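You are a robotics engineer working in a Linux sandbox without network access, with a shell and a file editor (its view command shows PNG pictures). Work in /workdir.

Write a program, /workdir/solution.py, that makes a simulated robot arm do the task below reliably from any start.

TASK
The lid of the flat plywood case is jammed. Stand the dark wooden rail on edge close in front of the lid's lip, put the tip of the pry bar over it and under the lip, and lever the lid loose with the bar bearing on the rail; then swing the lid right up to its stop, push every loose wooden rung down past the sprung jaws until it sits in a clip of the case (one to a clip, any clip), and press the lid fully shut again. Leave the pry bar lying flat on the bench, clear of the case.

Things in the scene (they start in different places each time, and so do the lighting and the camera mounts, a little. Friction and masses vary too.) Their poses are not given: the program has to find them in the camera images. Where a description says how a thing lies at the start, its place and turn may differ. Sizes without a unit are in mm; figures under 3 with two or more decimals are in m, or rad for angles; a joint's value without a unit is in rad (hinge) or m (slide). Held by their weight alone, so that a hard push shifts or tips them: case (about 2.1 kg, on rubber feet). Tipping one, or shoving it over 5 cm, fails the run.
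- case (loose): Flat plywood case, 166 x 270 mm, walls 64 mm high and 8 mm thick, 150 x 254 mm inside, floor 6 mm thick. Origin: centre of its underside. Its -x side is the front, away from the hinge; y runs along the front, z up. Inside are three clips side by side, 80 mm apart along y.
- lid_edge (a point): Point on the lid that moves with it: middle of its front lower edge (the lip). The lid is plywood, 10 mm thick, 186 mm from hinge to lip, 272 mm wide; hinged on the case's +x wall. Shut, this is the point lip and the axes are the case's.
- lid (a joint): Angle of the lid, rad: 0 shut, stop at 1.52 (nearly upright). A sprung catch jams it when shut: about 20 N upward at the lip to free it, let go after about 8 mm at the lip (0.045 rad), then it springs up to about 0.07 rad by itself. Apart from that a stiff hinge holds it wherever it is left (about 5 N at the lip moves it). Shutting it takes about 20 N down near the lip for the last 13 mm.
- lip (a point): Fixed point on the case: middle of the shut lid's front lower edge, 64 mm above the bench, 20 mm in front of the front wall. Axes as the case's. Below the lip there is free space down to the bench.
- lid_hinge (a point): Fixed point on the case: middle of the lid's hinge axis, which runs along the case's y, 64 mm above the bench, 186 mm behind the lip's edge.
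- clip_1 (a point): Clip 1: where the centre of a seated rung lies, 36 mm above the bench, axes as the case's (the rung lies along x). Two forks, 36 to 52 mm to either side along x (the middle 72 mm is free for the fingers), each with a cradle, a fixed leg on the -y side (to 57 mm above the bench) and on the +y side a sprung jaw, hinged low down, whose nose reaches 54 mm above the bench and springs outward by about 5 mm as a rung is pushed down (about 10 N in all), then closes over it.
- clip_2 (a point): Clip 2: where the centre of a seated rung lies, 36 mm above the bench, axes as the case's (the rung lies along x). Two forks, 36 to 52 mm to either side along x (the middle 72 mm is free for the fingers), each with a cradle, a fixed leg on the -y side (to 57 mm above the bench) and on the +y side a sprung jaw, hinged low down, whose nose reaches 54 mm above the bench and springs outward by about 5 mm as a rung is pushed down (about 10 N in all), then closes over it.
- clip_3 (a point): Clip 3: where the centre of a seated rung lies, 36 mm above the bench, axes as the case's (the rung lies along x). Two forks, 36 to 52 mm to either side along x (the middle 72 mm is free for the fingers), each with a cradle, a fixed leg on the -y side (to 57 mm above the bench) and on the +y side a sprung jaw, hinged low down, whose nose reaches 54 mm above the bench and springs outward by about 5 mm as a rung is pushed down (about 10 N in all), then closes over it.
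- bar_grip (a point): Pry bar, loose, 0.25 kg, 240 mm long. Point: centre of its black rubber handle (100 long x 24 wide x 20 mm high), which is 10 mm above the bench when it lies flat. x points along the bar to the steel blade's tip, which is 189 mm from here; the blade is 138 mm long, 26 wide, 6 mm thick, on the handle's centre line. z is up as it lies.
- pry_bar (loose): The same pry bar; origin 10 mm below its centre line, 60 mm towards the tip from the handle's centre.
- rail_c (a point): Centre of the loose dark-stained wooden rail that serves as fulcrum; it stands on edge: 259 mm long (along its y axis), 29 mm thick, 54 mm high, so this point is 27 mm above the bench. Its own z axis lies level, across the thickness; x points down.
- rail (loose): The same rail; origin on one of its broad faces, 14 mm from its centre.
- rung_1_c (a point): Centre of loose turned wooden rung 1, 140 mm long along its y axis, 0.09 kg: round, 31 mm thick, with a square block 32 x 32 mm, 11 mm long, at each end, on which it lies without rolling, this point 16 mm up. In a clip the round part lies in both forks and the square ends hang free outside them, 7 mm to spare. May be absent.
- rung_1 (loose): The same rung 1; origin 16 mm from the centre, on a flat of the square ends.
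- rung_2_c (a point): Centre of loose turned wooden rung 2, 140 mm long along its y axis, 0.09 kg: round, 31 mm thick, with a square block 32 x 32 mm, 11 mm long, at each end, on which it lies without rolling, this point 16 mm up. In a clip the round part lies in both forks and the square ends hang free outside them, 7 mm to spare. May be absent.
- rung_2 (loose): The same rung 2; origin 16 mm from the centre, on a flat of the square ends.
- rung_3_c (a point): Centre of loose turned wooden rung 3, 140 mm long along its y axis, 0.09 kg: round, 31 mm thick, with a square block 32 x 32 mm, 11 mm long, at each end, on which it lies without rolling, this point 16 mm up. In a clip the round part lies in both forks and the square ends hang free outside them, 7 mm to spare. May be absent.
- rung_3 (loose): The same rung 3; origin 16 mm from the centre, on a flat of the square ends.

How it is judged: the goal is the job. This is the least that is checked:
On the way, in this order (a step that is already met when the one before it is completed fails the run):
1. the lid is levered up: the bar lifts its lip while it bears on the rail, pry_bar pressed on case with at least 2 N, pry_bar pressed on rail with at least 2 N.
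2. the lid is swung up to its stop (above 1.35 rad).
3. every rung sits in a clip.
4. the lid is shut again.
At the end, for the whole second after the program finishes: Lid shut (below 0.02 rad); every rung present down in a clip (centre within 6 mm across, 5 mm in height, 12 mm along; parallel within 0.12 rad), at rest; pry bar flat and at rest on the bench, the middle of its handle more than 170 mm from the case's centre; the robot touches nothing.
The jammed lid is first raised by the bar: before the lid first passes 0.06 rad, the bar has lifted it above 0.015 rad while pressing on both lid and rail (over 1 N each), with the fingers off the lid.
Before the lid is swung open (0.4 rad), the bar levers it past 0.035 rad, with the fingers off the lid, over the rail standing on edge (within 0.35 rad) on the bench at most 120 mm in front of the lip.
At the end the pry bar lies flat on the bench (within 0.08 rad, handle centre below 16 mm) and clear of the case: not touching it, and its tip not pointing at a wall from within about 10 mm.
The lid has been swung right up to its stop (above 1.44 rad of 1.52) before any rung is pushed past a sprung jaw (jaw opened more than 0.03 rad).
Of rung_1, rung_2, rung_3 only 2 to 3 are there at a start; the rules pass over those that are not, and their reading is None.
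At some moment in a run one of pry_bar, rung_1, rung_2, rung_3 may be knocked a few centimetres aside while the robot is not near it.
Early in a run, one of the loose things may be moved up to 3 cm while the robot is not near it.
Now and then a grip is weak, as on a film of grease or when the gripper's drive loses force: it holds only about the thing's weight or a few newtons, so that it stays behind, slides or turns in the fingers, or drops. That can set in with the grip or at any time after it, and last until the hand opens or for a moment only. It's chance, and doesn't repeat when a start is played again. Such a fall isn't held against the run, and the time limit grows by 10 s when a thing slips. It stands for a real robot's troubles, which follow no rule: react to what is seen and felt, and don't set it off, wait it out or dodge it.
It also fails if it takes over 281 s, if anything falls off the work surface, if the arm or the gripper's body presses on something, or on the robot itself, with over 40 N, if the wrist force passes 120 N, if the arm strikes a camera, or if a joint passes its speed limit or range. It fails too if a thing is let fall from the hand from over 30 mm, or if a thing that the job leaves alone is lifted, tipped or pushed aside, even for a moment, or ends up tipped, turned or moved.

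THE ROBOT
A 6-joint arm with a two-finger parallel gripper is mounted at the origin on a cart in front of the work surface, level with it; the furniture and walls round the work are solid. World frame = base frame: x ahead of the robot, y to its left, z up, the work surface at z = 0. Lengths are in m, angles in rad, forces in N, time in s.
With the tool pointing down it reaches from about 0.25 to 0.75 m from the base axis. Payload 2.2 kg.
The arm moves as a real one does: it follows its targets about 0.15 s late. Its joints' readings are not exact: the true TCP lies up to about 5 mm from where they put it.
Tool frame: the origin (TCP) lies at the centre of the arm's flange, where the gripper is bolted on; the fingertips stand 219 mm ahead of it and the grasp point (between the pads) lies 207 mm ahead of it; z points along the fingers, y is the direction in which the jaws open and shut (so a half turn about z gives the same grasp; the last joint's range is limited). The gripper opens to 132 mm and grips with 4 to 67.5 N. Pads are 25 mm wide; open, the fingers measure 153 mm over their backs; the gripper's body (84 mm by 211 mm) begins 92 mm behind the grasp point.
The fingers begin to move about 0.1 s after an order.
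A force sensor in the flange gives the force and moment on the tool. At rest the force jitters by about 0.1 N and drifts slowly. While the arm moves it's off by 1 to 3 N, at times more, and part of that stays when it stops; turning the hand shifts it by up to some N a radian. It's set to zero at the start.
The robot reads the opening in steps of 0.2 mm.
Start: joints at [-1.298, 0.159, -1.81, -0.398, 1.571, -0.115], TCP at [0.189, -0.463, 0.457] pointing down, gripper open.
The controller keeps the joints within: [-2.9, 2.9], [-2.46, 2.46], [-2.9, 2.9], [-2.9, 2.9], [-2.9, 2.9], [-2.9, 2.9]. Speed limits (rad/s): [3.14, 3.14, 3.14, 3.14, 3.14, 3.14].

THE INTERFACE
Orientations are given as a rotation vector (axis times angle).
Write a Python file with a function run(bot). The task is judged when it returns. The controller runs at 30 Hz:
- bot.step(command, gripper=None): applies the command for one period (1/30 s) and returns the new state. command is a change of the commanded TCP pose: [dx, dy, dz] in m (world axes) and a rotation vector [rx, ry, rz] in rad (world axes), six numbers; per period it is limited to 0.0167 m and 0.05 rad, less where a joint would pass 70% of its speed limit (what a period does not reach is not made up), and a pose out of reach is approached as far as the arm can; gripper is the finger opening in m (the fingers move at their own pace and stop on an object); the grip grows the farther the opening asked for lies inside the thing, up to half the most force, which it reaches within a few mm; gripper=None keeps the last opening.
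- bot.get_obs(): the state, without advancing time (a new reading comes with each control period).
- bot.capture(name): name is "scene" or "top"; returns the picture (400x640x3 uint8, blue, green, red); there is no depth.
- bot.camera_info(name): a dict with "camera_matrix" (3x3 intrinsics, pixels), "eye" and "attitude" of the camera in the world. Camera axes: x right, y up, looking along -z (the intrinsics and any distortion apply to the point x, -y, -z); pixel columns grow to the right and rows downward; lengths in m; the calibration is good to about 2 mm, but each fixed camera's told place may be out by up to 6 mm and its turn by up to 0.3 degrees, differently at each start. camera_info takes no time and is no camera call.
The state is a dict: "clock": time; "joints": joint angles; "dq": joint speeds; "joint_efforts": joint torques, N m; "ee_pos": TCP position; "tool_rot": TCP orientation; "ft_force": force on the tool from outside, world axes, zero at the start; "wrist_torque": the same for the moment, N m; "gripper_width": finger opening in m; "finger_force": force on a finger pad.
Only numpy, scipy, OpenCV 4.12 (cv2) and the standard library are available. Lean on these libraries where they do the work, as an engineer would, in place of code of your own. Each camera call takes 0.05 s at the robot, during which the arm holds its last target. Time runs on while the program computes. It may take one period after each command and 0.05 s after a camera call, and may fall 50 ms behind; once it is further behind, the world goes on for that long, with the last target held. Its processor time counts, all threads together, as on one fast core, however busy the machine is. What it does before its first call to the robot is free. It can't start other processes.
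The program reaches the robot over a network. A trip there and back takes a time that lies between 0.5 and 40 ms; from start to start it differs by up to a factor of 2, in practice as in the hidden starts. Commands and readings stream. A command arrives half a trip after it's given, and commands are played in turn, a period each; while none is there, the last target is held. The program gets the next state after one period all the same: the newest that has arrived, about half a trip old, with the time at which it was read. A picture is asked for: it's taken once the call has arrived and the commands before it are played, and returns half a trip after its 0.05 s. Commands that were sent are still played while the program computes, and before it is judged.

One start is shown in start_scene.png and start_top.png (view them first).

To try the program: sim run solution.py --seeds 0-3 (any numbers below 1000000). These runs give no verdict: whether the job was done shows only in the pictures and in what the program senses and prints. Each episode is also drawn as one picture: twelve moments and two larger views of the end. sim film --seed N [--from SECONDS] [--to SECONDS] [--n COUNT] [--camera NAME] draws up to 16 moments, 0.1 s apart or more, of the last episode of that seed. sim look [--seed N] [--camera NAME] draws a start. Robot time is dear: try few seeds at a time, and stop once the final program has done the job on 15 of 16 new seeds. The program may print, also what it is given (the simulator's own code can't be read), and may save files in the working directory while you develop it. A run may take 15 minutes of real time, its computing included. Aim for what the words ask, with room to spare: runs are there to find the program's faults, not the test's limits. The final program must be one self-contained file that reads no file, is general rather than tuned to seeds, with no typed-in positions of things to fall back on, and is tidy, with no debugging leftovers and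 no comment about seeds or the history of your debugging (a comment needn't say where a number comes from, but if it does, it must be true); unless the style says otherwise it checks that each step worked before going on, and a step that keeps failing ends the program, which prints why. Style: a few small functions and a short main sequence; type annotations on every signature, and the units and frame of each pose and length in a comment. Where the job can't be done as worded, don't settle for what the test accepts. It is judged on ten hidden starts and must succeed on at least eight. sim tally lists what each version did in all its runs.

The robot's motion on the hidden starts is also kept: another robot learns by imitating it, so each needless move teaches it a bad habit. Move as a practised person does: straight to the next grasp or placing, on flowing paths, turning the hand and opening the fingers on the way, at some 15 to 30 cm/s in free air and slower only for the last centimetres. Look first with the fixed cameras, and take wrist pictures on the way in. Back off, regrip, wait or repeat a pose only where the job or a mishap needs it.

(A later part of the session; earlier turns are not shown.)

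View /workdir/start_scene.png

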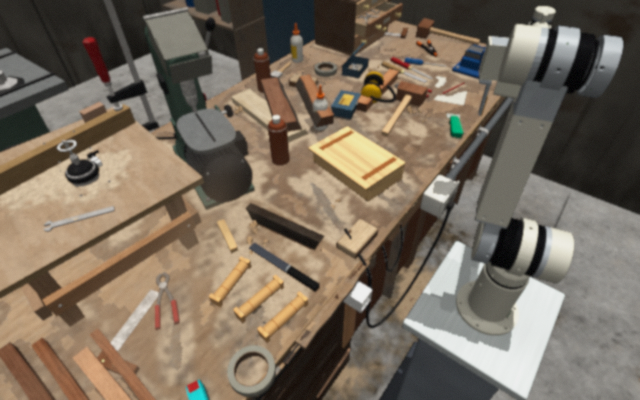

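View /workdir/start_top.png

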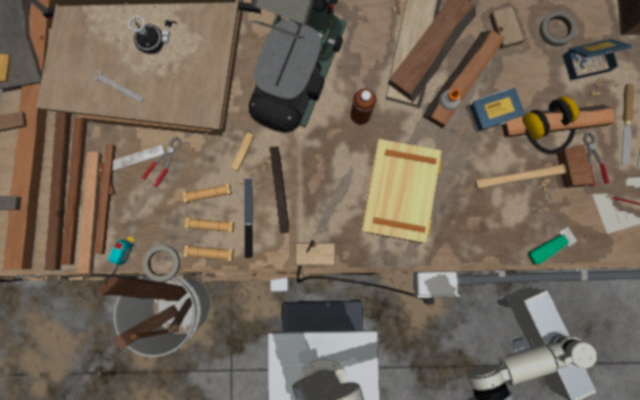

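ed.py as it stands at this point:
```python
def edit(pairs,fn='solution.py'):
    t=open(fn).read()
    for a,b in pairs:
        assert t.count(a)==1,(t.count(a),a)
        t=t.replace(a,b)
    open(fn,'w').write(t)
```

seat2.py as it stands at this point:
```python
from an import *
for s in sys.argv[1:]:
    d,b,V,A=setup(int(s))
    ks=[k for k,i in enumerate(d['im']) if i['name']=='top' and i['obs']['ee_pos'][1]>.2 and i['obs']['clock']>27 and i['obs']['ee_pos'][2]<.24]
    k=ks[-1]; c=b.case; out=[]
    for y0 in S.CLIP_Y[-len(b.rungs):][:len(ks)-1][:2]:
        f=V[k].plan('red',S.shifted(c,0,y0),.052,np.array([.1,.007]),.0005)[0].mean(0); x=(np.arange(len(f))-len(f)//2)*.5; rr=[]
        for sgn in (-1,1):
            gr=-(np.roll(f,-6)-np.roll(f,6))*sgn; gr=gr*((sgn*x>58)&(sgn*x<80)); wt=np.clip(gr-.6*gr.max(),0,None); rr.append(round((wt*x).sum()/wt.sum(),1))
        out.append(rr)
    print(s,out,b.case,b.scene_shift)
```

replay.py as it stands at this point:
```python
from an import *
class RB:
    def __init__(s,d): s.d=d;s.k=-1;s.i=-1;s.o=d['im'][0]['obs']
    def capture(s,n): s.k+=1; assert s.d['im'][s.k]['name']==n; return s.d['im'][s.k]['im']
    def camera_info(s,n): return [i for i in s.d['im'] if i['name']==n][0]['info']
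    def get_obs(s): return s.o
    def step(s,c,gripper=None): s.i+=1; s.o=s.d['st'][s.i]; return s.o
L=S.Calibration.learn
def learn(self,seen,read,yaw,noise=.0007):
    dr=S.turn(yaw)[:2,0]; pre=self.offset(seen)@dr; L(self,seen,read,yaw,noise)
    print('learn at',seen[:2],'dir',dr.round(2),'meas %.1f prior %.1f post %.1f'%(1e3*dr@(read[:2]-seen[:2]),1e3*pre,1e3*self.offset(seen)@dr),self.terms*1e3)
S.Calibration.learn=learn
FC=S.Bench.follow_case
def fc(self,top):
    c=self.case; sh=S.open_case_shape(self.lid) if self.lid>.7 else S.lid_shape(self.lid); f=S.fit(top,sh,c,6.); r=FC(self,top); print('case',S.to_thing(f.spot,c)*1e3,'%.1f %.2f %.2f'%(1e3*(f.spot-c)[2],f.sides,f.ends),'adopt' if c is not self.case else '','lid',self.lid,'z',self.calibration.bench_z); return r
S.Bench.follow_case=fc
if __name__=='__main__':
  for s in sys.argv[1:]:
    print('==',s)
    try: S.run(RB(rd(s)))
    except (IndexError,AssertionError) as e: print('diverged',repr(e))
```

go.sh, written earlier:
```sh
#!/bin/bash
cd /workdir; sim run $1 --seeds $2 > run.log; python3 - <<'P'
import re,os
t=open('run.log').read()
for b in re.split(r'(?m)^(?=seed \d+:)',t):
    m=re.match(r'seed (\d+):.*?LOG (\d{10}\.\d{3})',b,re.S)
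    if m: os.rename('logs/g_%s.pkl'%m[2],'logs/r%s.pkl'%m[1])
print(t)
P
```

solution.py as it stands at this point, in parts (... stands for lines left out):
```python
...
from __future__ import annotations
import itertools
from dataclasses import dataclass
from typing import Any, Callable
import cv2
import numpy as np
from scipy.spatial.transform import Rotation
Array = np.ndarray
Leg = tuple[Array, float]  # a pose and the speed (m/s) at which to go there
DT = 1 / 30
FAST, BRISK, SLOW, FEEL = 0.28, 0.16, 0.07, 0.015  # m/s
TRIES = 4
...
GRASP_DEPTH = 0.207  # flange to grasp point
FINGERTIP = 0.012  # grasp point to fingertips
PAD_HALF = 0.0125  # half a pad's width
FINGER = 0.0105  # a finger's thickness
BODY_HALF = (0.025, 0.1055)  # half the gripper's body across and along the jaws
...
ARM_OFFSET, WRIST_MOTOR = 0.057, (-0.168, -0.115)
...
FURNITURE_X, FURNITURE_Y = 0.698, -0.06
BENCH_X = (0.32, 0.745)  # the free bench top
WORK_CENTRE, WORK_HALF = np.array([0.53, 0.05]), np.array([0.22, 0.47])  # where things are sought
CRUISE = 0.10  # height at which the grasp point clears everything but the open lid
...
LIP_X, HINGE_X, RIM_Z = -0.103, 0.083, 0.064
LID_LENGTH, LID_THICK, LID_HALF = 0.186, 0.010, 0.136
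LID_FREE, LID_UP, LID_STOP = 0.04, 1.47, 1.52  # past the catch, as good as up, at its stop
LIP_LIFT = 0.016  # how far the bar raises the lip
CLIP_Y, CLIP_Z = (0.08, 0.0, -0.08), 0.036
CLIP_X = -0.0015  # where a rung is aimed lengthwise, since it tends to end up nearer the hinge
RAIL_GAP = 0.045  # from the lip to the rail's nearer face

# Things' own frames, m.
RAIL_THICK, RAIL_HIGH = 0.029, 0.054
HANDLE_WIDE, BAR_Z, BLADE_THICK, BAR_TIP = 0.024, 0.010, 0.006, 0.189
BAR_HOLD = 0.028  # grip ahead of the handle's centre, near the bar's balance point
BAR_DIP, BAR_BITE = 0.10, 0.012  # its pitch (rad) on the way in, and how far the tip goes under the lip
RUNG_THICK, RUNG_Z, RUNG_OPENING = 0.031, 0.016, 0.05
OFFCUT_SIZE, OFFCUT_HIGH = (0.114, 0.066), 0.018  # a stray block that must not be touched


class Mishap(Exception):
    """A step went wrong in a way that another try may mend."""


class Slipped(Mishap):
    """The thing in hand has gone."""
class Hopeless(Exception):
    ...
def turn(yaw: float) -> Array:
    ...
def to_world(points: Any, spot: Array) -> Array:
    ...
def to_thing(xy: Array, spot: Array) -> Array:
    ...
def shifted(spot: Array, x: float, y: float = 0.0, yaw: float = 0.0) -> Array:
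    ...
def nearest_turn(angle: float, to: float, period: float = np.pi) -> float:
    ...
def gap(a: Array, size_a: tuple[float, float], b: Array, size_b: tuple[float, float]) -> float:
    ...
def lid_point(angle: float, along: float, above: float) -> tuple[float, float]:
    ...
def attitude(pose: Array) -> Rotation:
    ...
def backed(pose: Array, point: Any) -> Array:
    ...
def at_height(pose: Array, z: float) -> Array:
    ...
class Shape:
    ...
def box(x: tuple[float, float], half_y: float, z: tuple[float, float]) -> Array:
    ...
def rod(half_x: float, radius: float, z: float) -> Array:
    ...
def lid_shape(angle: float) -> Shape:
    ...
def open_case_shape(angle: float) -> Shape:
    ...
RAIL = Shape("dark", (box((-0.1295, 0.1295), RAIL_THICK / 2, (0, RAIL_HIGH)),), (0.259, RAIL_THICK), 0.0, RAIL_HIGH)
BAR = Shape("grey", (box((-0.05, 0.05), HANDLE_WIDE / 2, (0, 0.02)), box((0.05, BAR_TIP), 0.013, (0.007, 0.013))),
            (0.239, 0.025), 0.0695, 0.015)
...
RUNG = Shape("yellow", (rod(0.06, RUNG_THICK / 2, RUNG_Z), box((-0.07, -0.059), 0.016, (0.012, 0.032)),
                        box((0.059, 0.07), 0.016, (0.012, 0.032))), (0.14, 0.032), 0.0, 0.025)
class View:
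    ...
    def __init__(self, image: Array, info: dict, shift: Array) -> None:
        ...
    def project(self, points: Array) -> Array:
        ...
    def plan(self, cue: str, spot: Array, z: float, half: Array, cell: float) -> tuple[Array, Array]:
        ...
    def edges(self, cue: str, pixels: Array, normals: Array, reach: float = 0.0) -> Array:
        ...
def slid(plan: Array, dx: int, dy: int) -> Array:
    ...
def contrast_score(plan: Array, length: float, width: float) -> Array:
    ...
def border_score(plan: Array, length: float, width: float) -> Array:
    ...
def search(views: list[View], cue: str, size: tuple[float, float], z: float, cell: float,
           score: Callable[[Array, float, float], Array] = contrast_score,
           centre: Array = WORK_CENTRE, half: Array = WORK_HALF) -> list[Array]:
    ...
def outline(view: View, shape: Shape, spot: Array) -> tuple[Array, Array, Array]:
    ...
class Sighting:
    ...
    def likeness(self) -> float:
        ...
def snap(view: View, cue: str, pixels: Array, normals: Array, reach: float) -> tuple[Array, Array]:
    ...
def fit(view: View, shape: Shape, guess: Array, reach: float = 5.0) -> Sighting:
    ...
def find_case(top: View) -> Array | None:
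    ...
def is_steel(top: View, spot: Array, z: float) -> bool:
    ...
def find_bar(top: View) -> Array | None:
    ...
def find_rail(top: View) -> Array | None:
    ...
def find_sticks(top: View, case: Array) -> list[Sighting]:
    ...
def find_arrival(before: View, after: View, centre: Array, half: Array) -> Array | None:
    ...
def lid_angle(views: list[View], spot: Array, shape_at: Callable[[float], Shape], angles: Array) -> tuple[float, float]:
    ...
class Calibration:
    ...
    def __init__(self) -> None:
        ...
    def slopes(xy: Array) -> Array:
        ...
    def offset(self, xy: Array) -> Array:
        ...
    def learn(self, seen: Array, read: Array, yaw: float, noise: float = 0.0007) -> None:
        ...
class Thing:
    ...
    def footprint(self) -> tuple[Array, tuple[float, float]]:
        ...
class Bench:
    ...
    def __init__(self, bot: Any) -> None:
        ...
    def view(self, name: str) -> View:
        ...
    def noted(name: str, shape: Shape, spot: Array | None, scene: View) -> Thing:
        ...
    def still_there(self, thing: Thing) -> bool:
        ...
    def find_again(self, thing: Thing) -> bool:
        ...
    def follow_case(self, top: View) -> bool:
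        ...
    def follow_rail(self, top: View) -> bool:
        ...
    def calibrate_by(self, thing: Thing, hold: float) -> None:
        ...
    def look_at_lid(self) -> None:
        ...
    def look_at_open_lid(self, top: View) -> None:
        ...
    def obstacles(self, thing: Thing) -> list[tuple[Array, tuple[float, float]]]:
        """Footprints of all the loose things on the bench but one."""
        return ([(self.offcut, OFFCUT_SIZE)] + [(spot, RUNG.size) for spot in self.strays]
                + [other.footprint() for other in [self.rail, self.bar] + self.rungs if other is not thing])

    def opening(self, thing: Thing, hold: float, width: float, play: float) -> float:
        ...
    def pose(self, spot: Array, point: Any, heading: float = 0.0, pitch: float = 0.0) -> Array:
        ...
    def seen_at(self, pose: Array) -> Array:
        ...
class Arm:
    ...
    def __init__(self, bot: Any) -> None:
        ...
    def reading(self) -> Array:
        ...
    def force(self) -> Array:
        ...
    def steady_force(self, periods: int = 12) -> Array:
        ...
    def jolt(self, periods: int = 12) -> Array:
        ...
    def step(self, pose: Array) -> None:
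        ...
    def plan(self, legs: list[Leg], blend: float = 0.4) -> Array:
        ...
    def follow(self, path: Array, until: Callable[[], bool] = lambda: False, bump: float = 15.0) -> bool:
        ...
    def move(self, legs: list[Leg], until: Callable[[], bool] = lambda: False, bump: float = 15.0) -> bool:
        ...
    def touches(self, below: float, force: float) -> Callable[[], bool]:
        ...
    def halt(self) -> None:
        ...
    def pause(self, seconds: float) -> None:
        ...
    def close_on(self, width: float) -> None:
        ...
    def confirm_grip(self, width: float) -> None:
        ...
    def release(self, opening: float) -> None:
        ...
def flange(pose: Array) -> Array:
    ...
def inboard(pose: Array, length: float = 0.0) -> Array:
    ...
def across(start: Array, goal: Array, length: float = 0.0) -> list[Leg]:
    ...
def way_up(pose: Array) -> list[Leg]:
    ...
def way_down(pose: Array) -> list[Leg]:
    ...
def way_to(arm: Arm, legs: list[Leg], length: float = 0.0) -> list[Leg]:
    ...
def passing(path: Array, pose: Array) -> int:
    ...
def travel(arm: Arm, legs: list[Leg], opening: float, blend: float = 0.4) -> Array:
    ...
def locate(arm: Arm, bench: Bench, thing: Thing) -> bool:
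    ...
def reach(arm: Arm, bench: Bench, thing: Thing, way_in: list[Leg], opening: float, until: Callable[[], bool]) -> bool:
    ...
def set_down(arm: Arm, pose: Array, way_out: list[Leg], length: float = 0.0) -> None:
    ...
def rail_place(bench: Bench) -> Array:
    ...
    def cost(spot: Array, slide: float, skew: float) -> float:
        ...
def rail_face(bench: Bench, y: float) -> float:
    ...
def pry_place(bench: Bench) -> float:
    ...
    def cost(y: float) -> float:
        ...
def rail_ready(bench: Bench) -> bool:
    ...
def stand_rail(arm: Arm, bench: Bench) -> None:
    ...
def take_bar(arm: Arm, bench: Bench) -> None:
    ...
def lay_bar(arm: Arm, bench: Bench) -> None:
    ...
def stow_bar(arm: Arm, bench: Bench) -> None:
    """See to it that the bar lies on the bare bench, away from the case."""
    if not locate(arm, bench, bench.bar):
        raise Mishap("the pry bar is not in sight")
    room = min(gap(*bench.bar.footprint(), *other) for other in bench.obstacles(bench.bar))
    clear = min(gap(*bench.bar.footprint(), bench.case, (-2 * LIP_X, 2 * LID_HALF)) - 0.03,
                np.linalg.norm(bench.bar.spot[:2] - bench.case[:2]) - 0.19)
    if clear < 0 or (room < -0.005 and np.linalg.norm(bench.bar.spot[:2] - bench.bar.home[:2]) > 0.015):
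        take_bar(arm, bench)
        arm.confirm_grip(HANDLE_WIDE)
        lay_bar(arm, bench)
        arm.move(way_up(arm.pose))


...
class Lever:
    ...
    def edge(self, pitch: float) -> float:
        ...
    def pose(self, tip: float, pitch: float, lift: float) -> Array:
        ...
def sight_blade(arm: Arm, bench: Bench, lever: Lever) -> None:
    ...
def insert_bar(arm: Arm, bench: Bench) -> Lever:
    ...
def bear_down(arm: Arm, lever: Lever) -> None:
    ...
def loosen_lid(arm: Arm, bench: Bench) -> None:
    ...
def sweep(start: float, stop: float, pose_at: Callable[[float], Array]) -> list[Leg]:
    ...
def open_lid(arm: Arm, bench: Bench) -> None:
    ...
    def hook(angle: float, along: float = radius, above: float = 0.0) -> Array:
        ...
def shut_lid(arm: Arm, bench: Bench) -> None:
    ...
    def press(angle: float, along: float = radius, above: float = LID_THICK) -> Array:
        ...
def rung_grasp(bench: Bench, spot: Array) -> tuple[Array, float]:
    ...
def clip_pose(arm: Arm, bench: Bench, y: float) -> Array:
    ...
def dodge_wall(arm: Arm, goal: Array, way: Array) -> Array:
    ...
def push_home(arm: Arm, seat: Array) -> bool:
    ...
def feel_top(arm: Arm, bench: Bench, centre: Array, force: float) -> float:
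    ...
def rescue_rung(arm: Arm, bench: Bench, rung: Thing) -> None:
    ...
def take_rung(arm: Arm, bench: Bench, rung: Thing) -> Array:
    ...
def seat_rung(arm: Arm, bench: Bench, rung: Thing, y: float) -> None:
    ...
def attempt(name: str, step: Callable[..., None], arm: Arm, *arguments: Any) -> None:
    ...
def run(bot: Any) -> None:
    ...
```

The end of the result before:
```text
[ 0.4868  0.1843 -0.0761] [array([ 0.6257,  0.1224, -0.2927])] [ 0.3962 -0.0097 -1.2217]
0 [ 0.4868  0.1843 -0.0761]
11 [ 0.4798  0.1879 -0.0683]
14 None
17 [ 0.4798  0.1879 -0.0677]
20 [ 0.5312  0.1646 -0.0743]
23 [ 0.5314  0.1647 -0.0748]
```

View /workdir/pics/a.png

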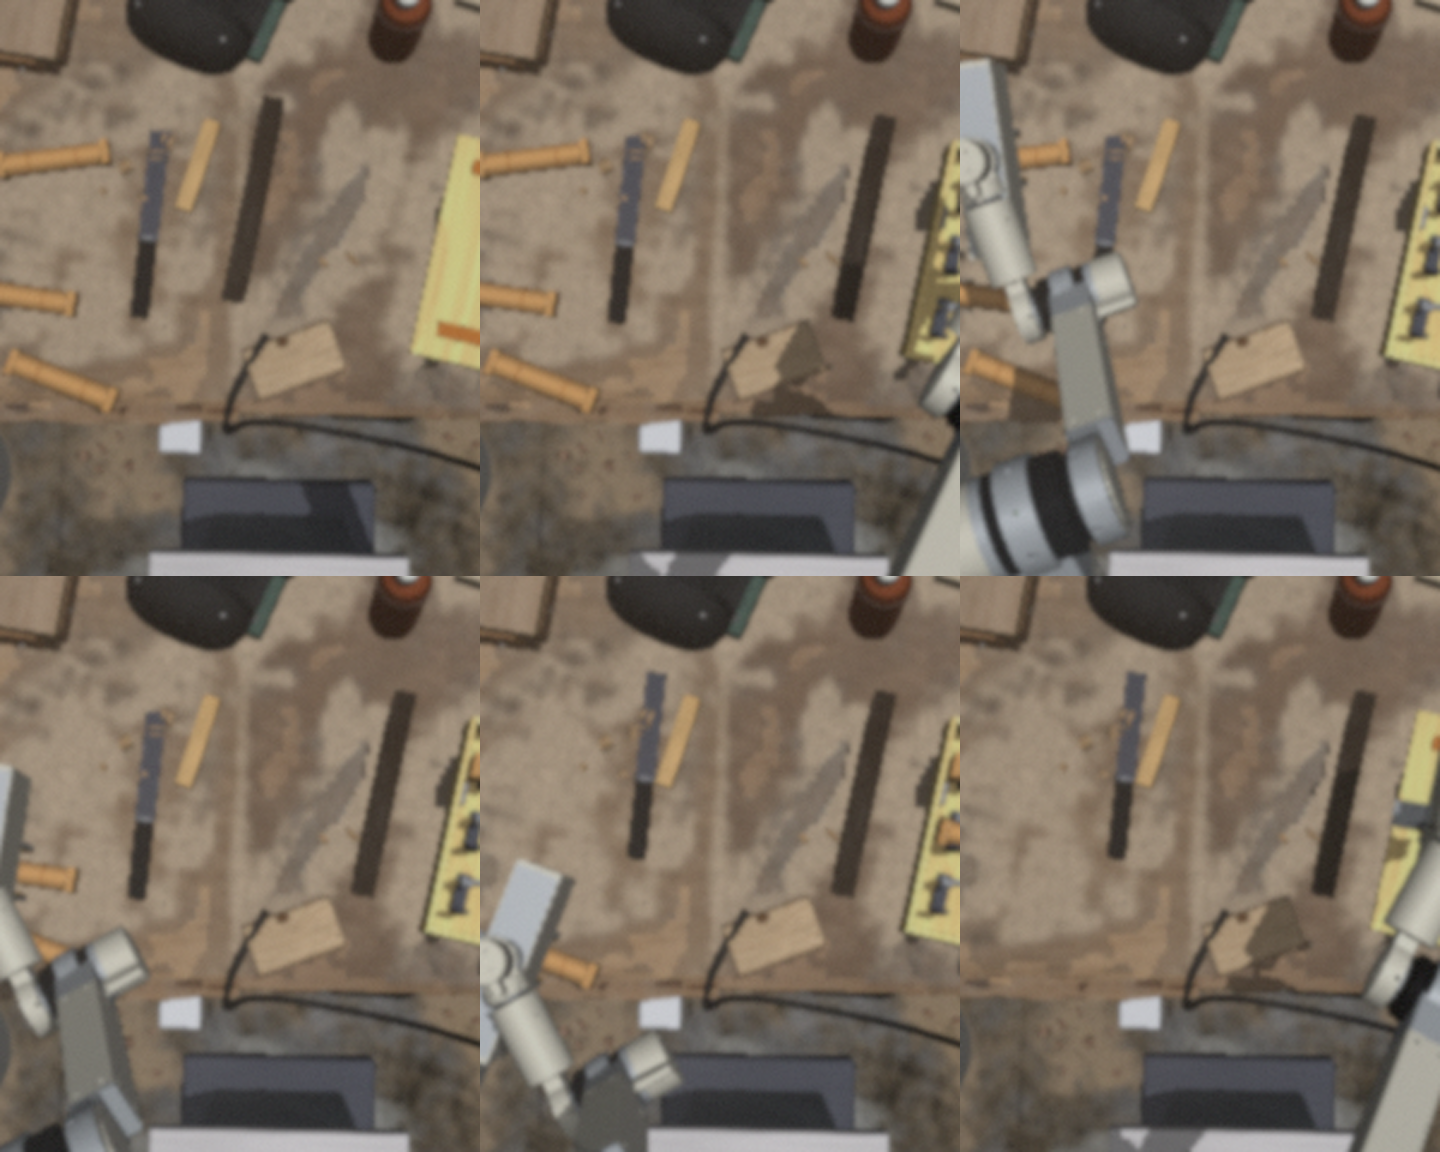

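```bash
cd /workdir && python3 - <<'E'
from ed import edit
edit([
("OFFCUT_SIZE, OFFCUT_HIGH = (0.114, 0.066), 0.018  # a stray block that must not be touched\n","OFFCUT_SIZE, OFFCUT_HIGH = (0.114, 0.066), 0.018  # a stray block that must not be touched\nSTICK_SIZE = (0.12, 0.024)  # a stray stick, likewise\n"),
("[(spot, RUNG.size) for spot in self.strays]","[(spot, STICK_SIZE) for spot in self.strays]"),
("(room < -0.005 and","(room < -0.008 and"),
])
E
./go.sh dev.py 100-103; python3 seat2.py 100 101 102 103
```

```text
seed 100: ran (67.74 s, 1.03 s of it while the program computed)
  peaks (forces smoothed over 0.04 s; joint_speed as a share of its limit): {'wrist_N': 33.53, 'joint_speed': 0.39}
  printed:
    loosening the lid: the lid is still jammed
    loosening the lid: the lid is still jammed
    loosening the lid: the lid is still jammed
    loosening the lid: the lid is still jammed
    stopped: loosening the lid failed 4 times
    LOG 1799221400.655
seed 101: ran (54.36 s, 0.54 s of it while the program computed)
  peaks (forces smoothed over 0.04 s; joint_speed as a share of its limit): {'wrist_N': 50.7, 'joint_speed': 0.38}
  printed:
    open 1.5200000000000002 0.11226067692041397
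    open 1.5200000000000002 0.1196211576461792
    push 9.396714228387948e-05 [-4.9708  3.8016 15.0992]
    open 1.5200000000000002 0.11922001838684082
    seating a rung: the thing slipped out of the fingers
    open 1.5200000000000002 0.11807578802108765
    push -0.00026729382142731684 [-11.6309   9.6571  23.9784]
    shut -0.0001600974543468775 0.015
    LOG 1799221357.538
seed 102: ran (42.74 s, 0.65 s of it while the program computed)
  peaks (forces smoothed over 0.04 s; joint_speed as a share of its limit): {'wrist_N': 33.52, 'joint_speed': 0.46}
  printed:
    open 1.5400000000000003 0.08132199943065643
    open 1.5200000000000002 0.11936905235052109
    seating a rung: the fingers got no firm hold
    open 1.5200000000000002 0.1206296980381012
    seating a rung: the fingers got no firm hold
    open 1.5200000000000002 0.12008746713399887
    seating a rung: the fingers got no firm hold
    open 1.5200000000000002 0.1215476393699646
    seating a rung: the fingers got no firm hold
    stopped: seating a rung failed 4 times
    LOG 1799221324.117
seed 103: ran (51.01 s, 0.66 s of it while the program computed)
  peaks (forces smoothed over 0.04 s; joint_speed as a share of its limit): {'wrist_N': 37.15, 'joint_speed': 0.4}
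  printed:
    open 1.5200000000000002 0.09333040565252304
    open 1.5200000000000002 0.1077638566493988
    push 3.0946058545699984e-05 [-2.8807  3.195  18.1911]
    open 1.5200000000000002 0.10787206143140793
    push -8.43840584218436e-05 [-2.6145  3.3124 17.5201]
    shut -0.0002597406895202964 0.0
    LOG 1799221339.009
seed 100 drawn, picture: /workdir/pics/film_62_100.png
seed 101 drawn, picture: /workdir/pics/film_62_101.png
seed 102 drawn, picture: /workdir/pics/film_62_102.png
seed 103 drawn, picture: /workdir/pics/film_62_103.png
4 run

Traceback (most recent call last):
  File "/workdir/seat2.py", line 5, in <module>
    k=ks[-1]; c=b.case; out=[]
      ~~^^^^
IndexError: list index out of range
```

View /workdir/pics/film_62_100.png

```bash
cd /workdir && python3 plot.py 100 9 36; python3 replay.py 100 | tail -30
```

View /workdir/pics/p.png

View /workdir/pics/film_62_102.png

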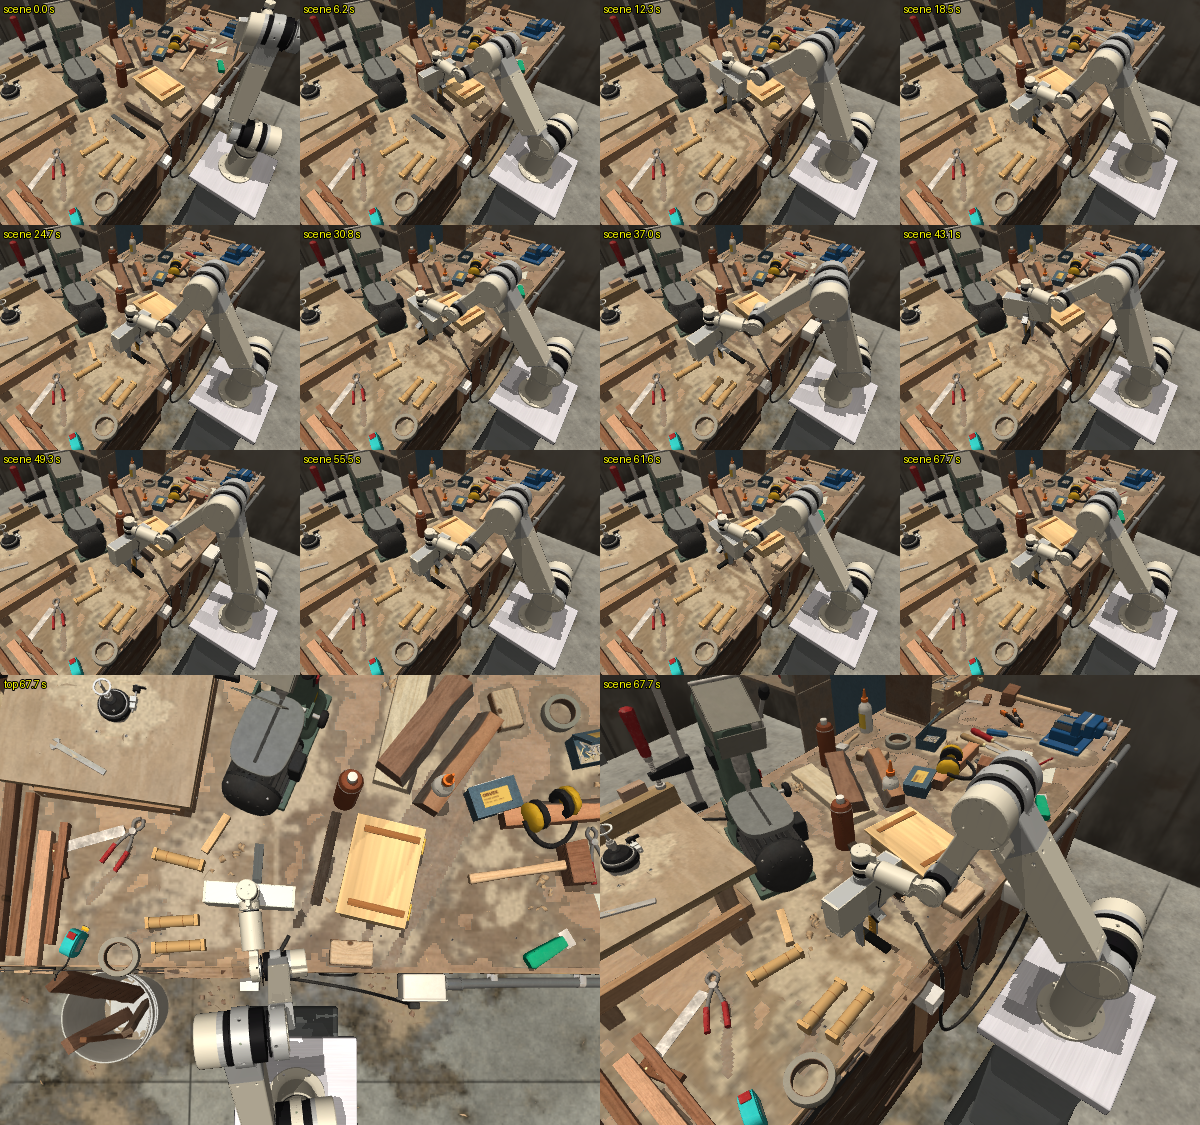

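```text
learn at [ 0.583  -0.2349] dir [1. 0.] meas 2.2 prior 0.0 post 1.3 [1.266  0.     0.0466 0.2505]
learn at [ 0.583  -0.2349] dir [0. 1.] meas 0.8 prior 0.0 post 0.5 [ 1.266   0.4526 -0.0429  0.2672]
learn at [0.4517 0.3247] dir [1. 0.] meas 2.8 prior 1.2 post 1.9 [ 1.8773  0.4485 -0.1403 -0.126 ]
learn at [0.4517 0.3247] dir [0. 1.] meas 2.4 prior 0.4 post 1.3 [ 1.8821  1.1715  0.3248 -0.2412]
case [0.0871 0.0058] 0.7 0.98 0.73  lid 0.0 z 0.0
case [ 0.0384 -0.0129] 0.2 1.00 0.83  lid 0.0 z -0.003293686715241651
learn at [ 0.626  -0.0844] dir [0.22 0.98] meas 7.7 prior 1.5 post 7.4 [ 3.0876  6.6018 -1.0139  1.4491]
learn at [ 0.5505 -0.0867] dir [ 0.97 -0.22] meas -3.4 prior 1.7 post -3.2 [-1.4273  7.7077 -1.6666  0.1537]
case [0.0225 0.019 ] 0.1 1.00 0.83  lid 0.0 z -0.003293686715241651
case [0.0086 0.0018] 0.1 1.00 0.83  lid 0.0 z -0.003293686715241651
loosening the lid: the lid is still jammed
case [-0.0094 -0.0057] 0.1 1.00 0.83  lid 0.0 z -0.003293686715241651
case [-0.0223  0.0178] 0.1 1.00 0.83  lid 0.0 z -0.003295400241137076
learn at [ 0.5549 -0.0882] dir [ 0.97 -0.22] meas -2.8 prior -3.2 post -3.0 [-1.2391  7.6654 -1.5973  0.2129]
case [-0.0338  0.0248] 0.3 1.00 0.83  lid 0.0 z -0.003295400241137076
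case [-0.0195 -0.0143] -0.2 1.00 0.83  lid 0.0 z -0.003295400241137076
loosening the lid: the lid is still jammed
case [-0.0277 -0.0136] 0.8 1.00 0.83  lid 0.0 z -0.003295400241137076
case [ 0.0131 -0.0147] -0.1 1.00 0.83  lid 0.0 z -0.003298917660303397
learn at [ 0.5557 -0.0882] dir [ 0.97 -0.22] meas -3.4 prior -3.0 post -3.1 [-1.3633  7.6921 -1.6525  0.1755]
case [-0.0174 -0.0075] -0.1 1.00 0.83  lid 0.0 z -0.003298917660303397
case [-0.006   0.0182] 0.3 1.00 0.83  lid 0.0 z -0.003298917660303397
loosening the lid: the lid is still jammed
case [0.0025 0.0105] 0.4 1.00 0.83  lid 0.0 z -0.003298917660303397
case [0.0455 0.0319] -0.1 1.00 0.83  lid 0.0 z -0.0033000466796715595
learn at [ 0.5553 -0.0882] dir [ 0.97 -0.22] meas -3.1 prior -3.1 post -3.1 [-1.3568  7.6906 -1.6501  0.1776]
case [-0.0454  0.0099] 0.4 1.00 0.83  lid 0.0 z -0.0033000466796715595
case [0.0055 0.0245] 0.2 1.00 0.83  lid 0.0 z -0.0033000466796715595
loosening the lid: the lid is still jammed
stopped: loosening the lid failed 4 times
```

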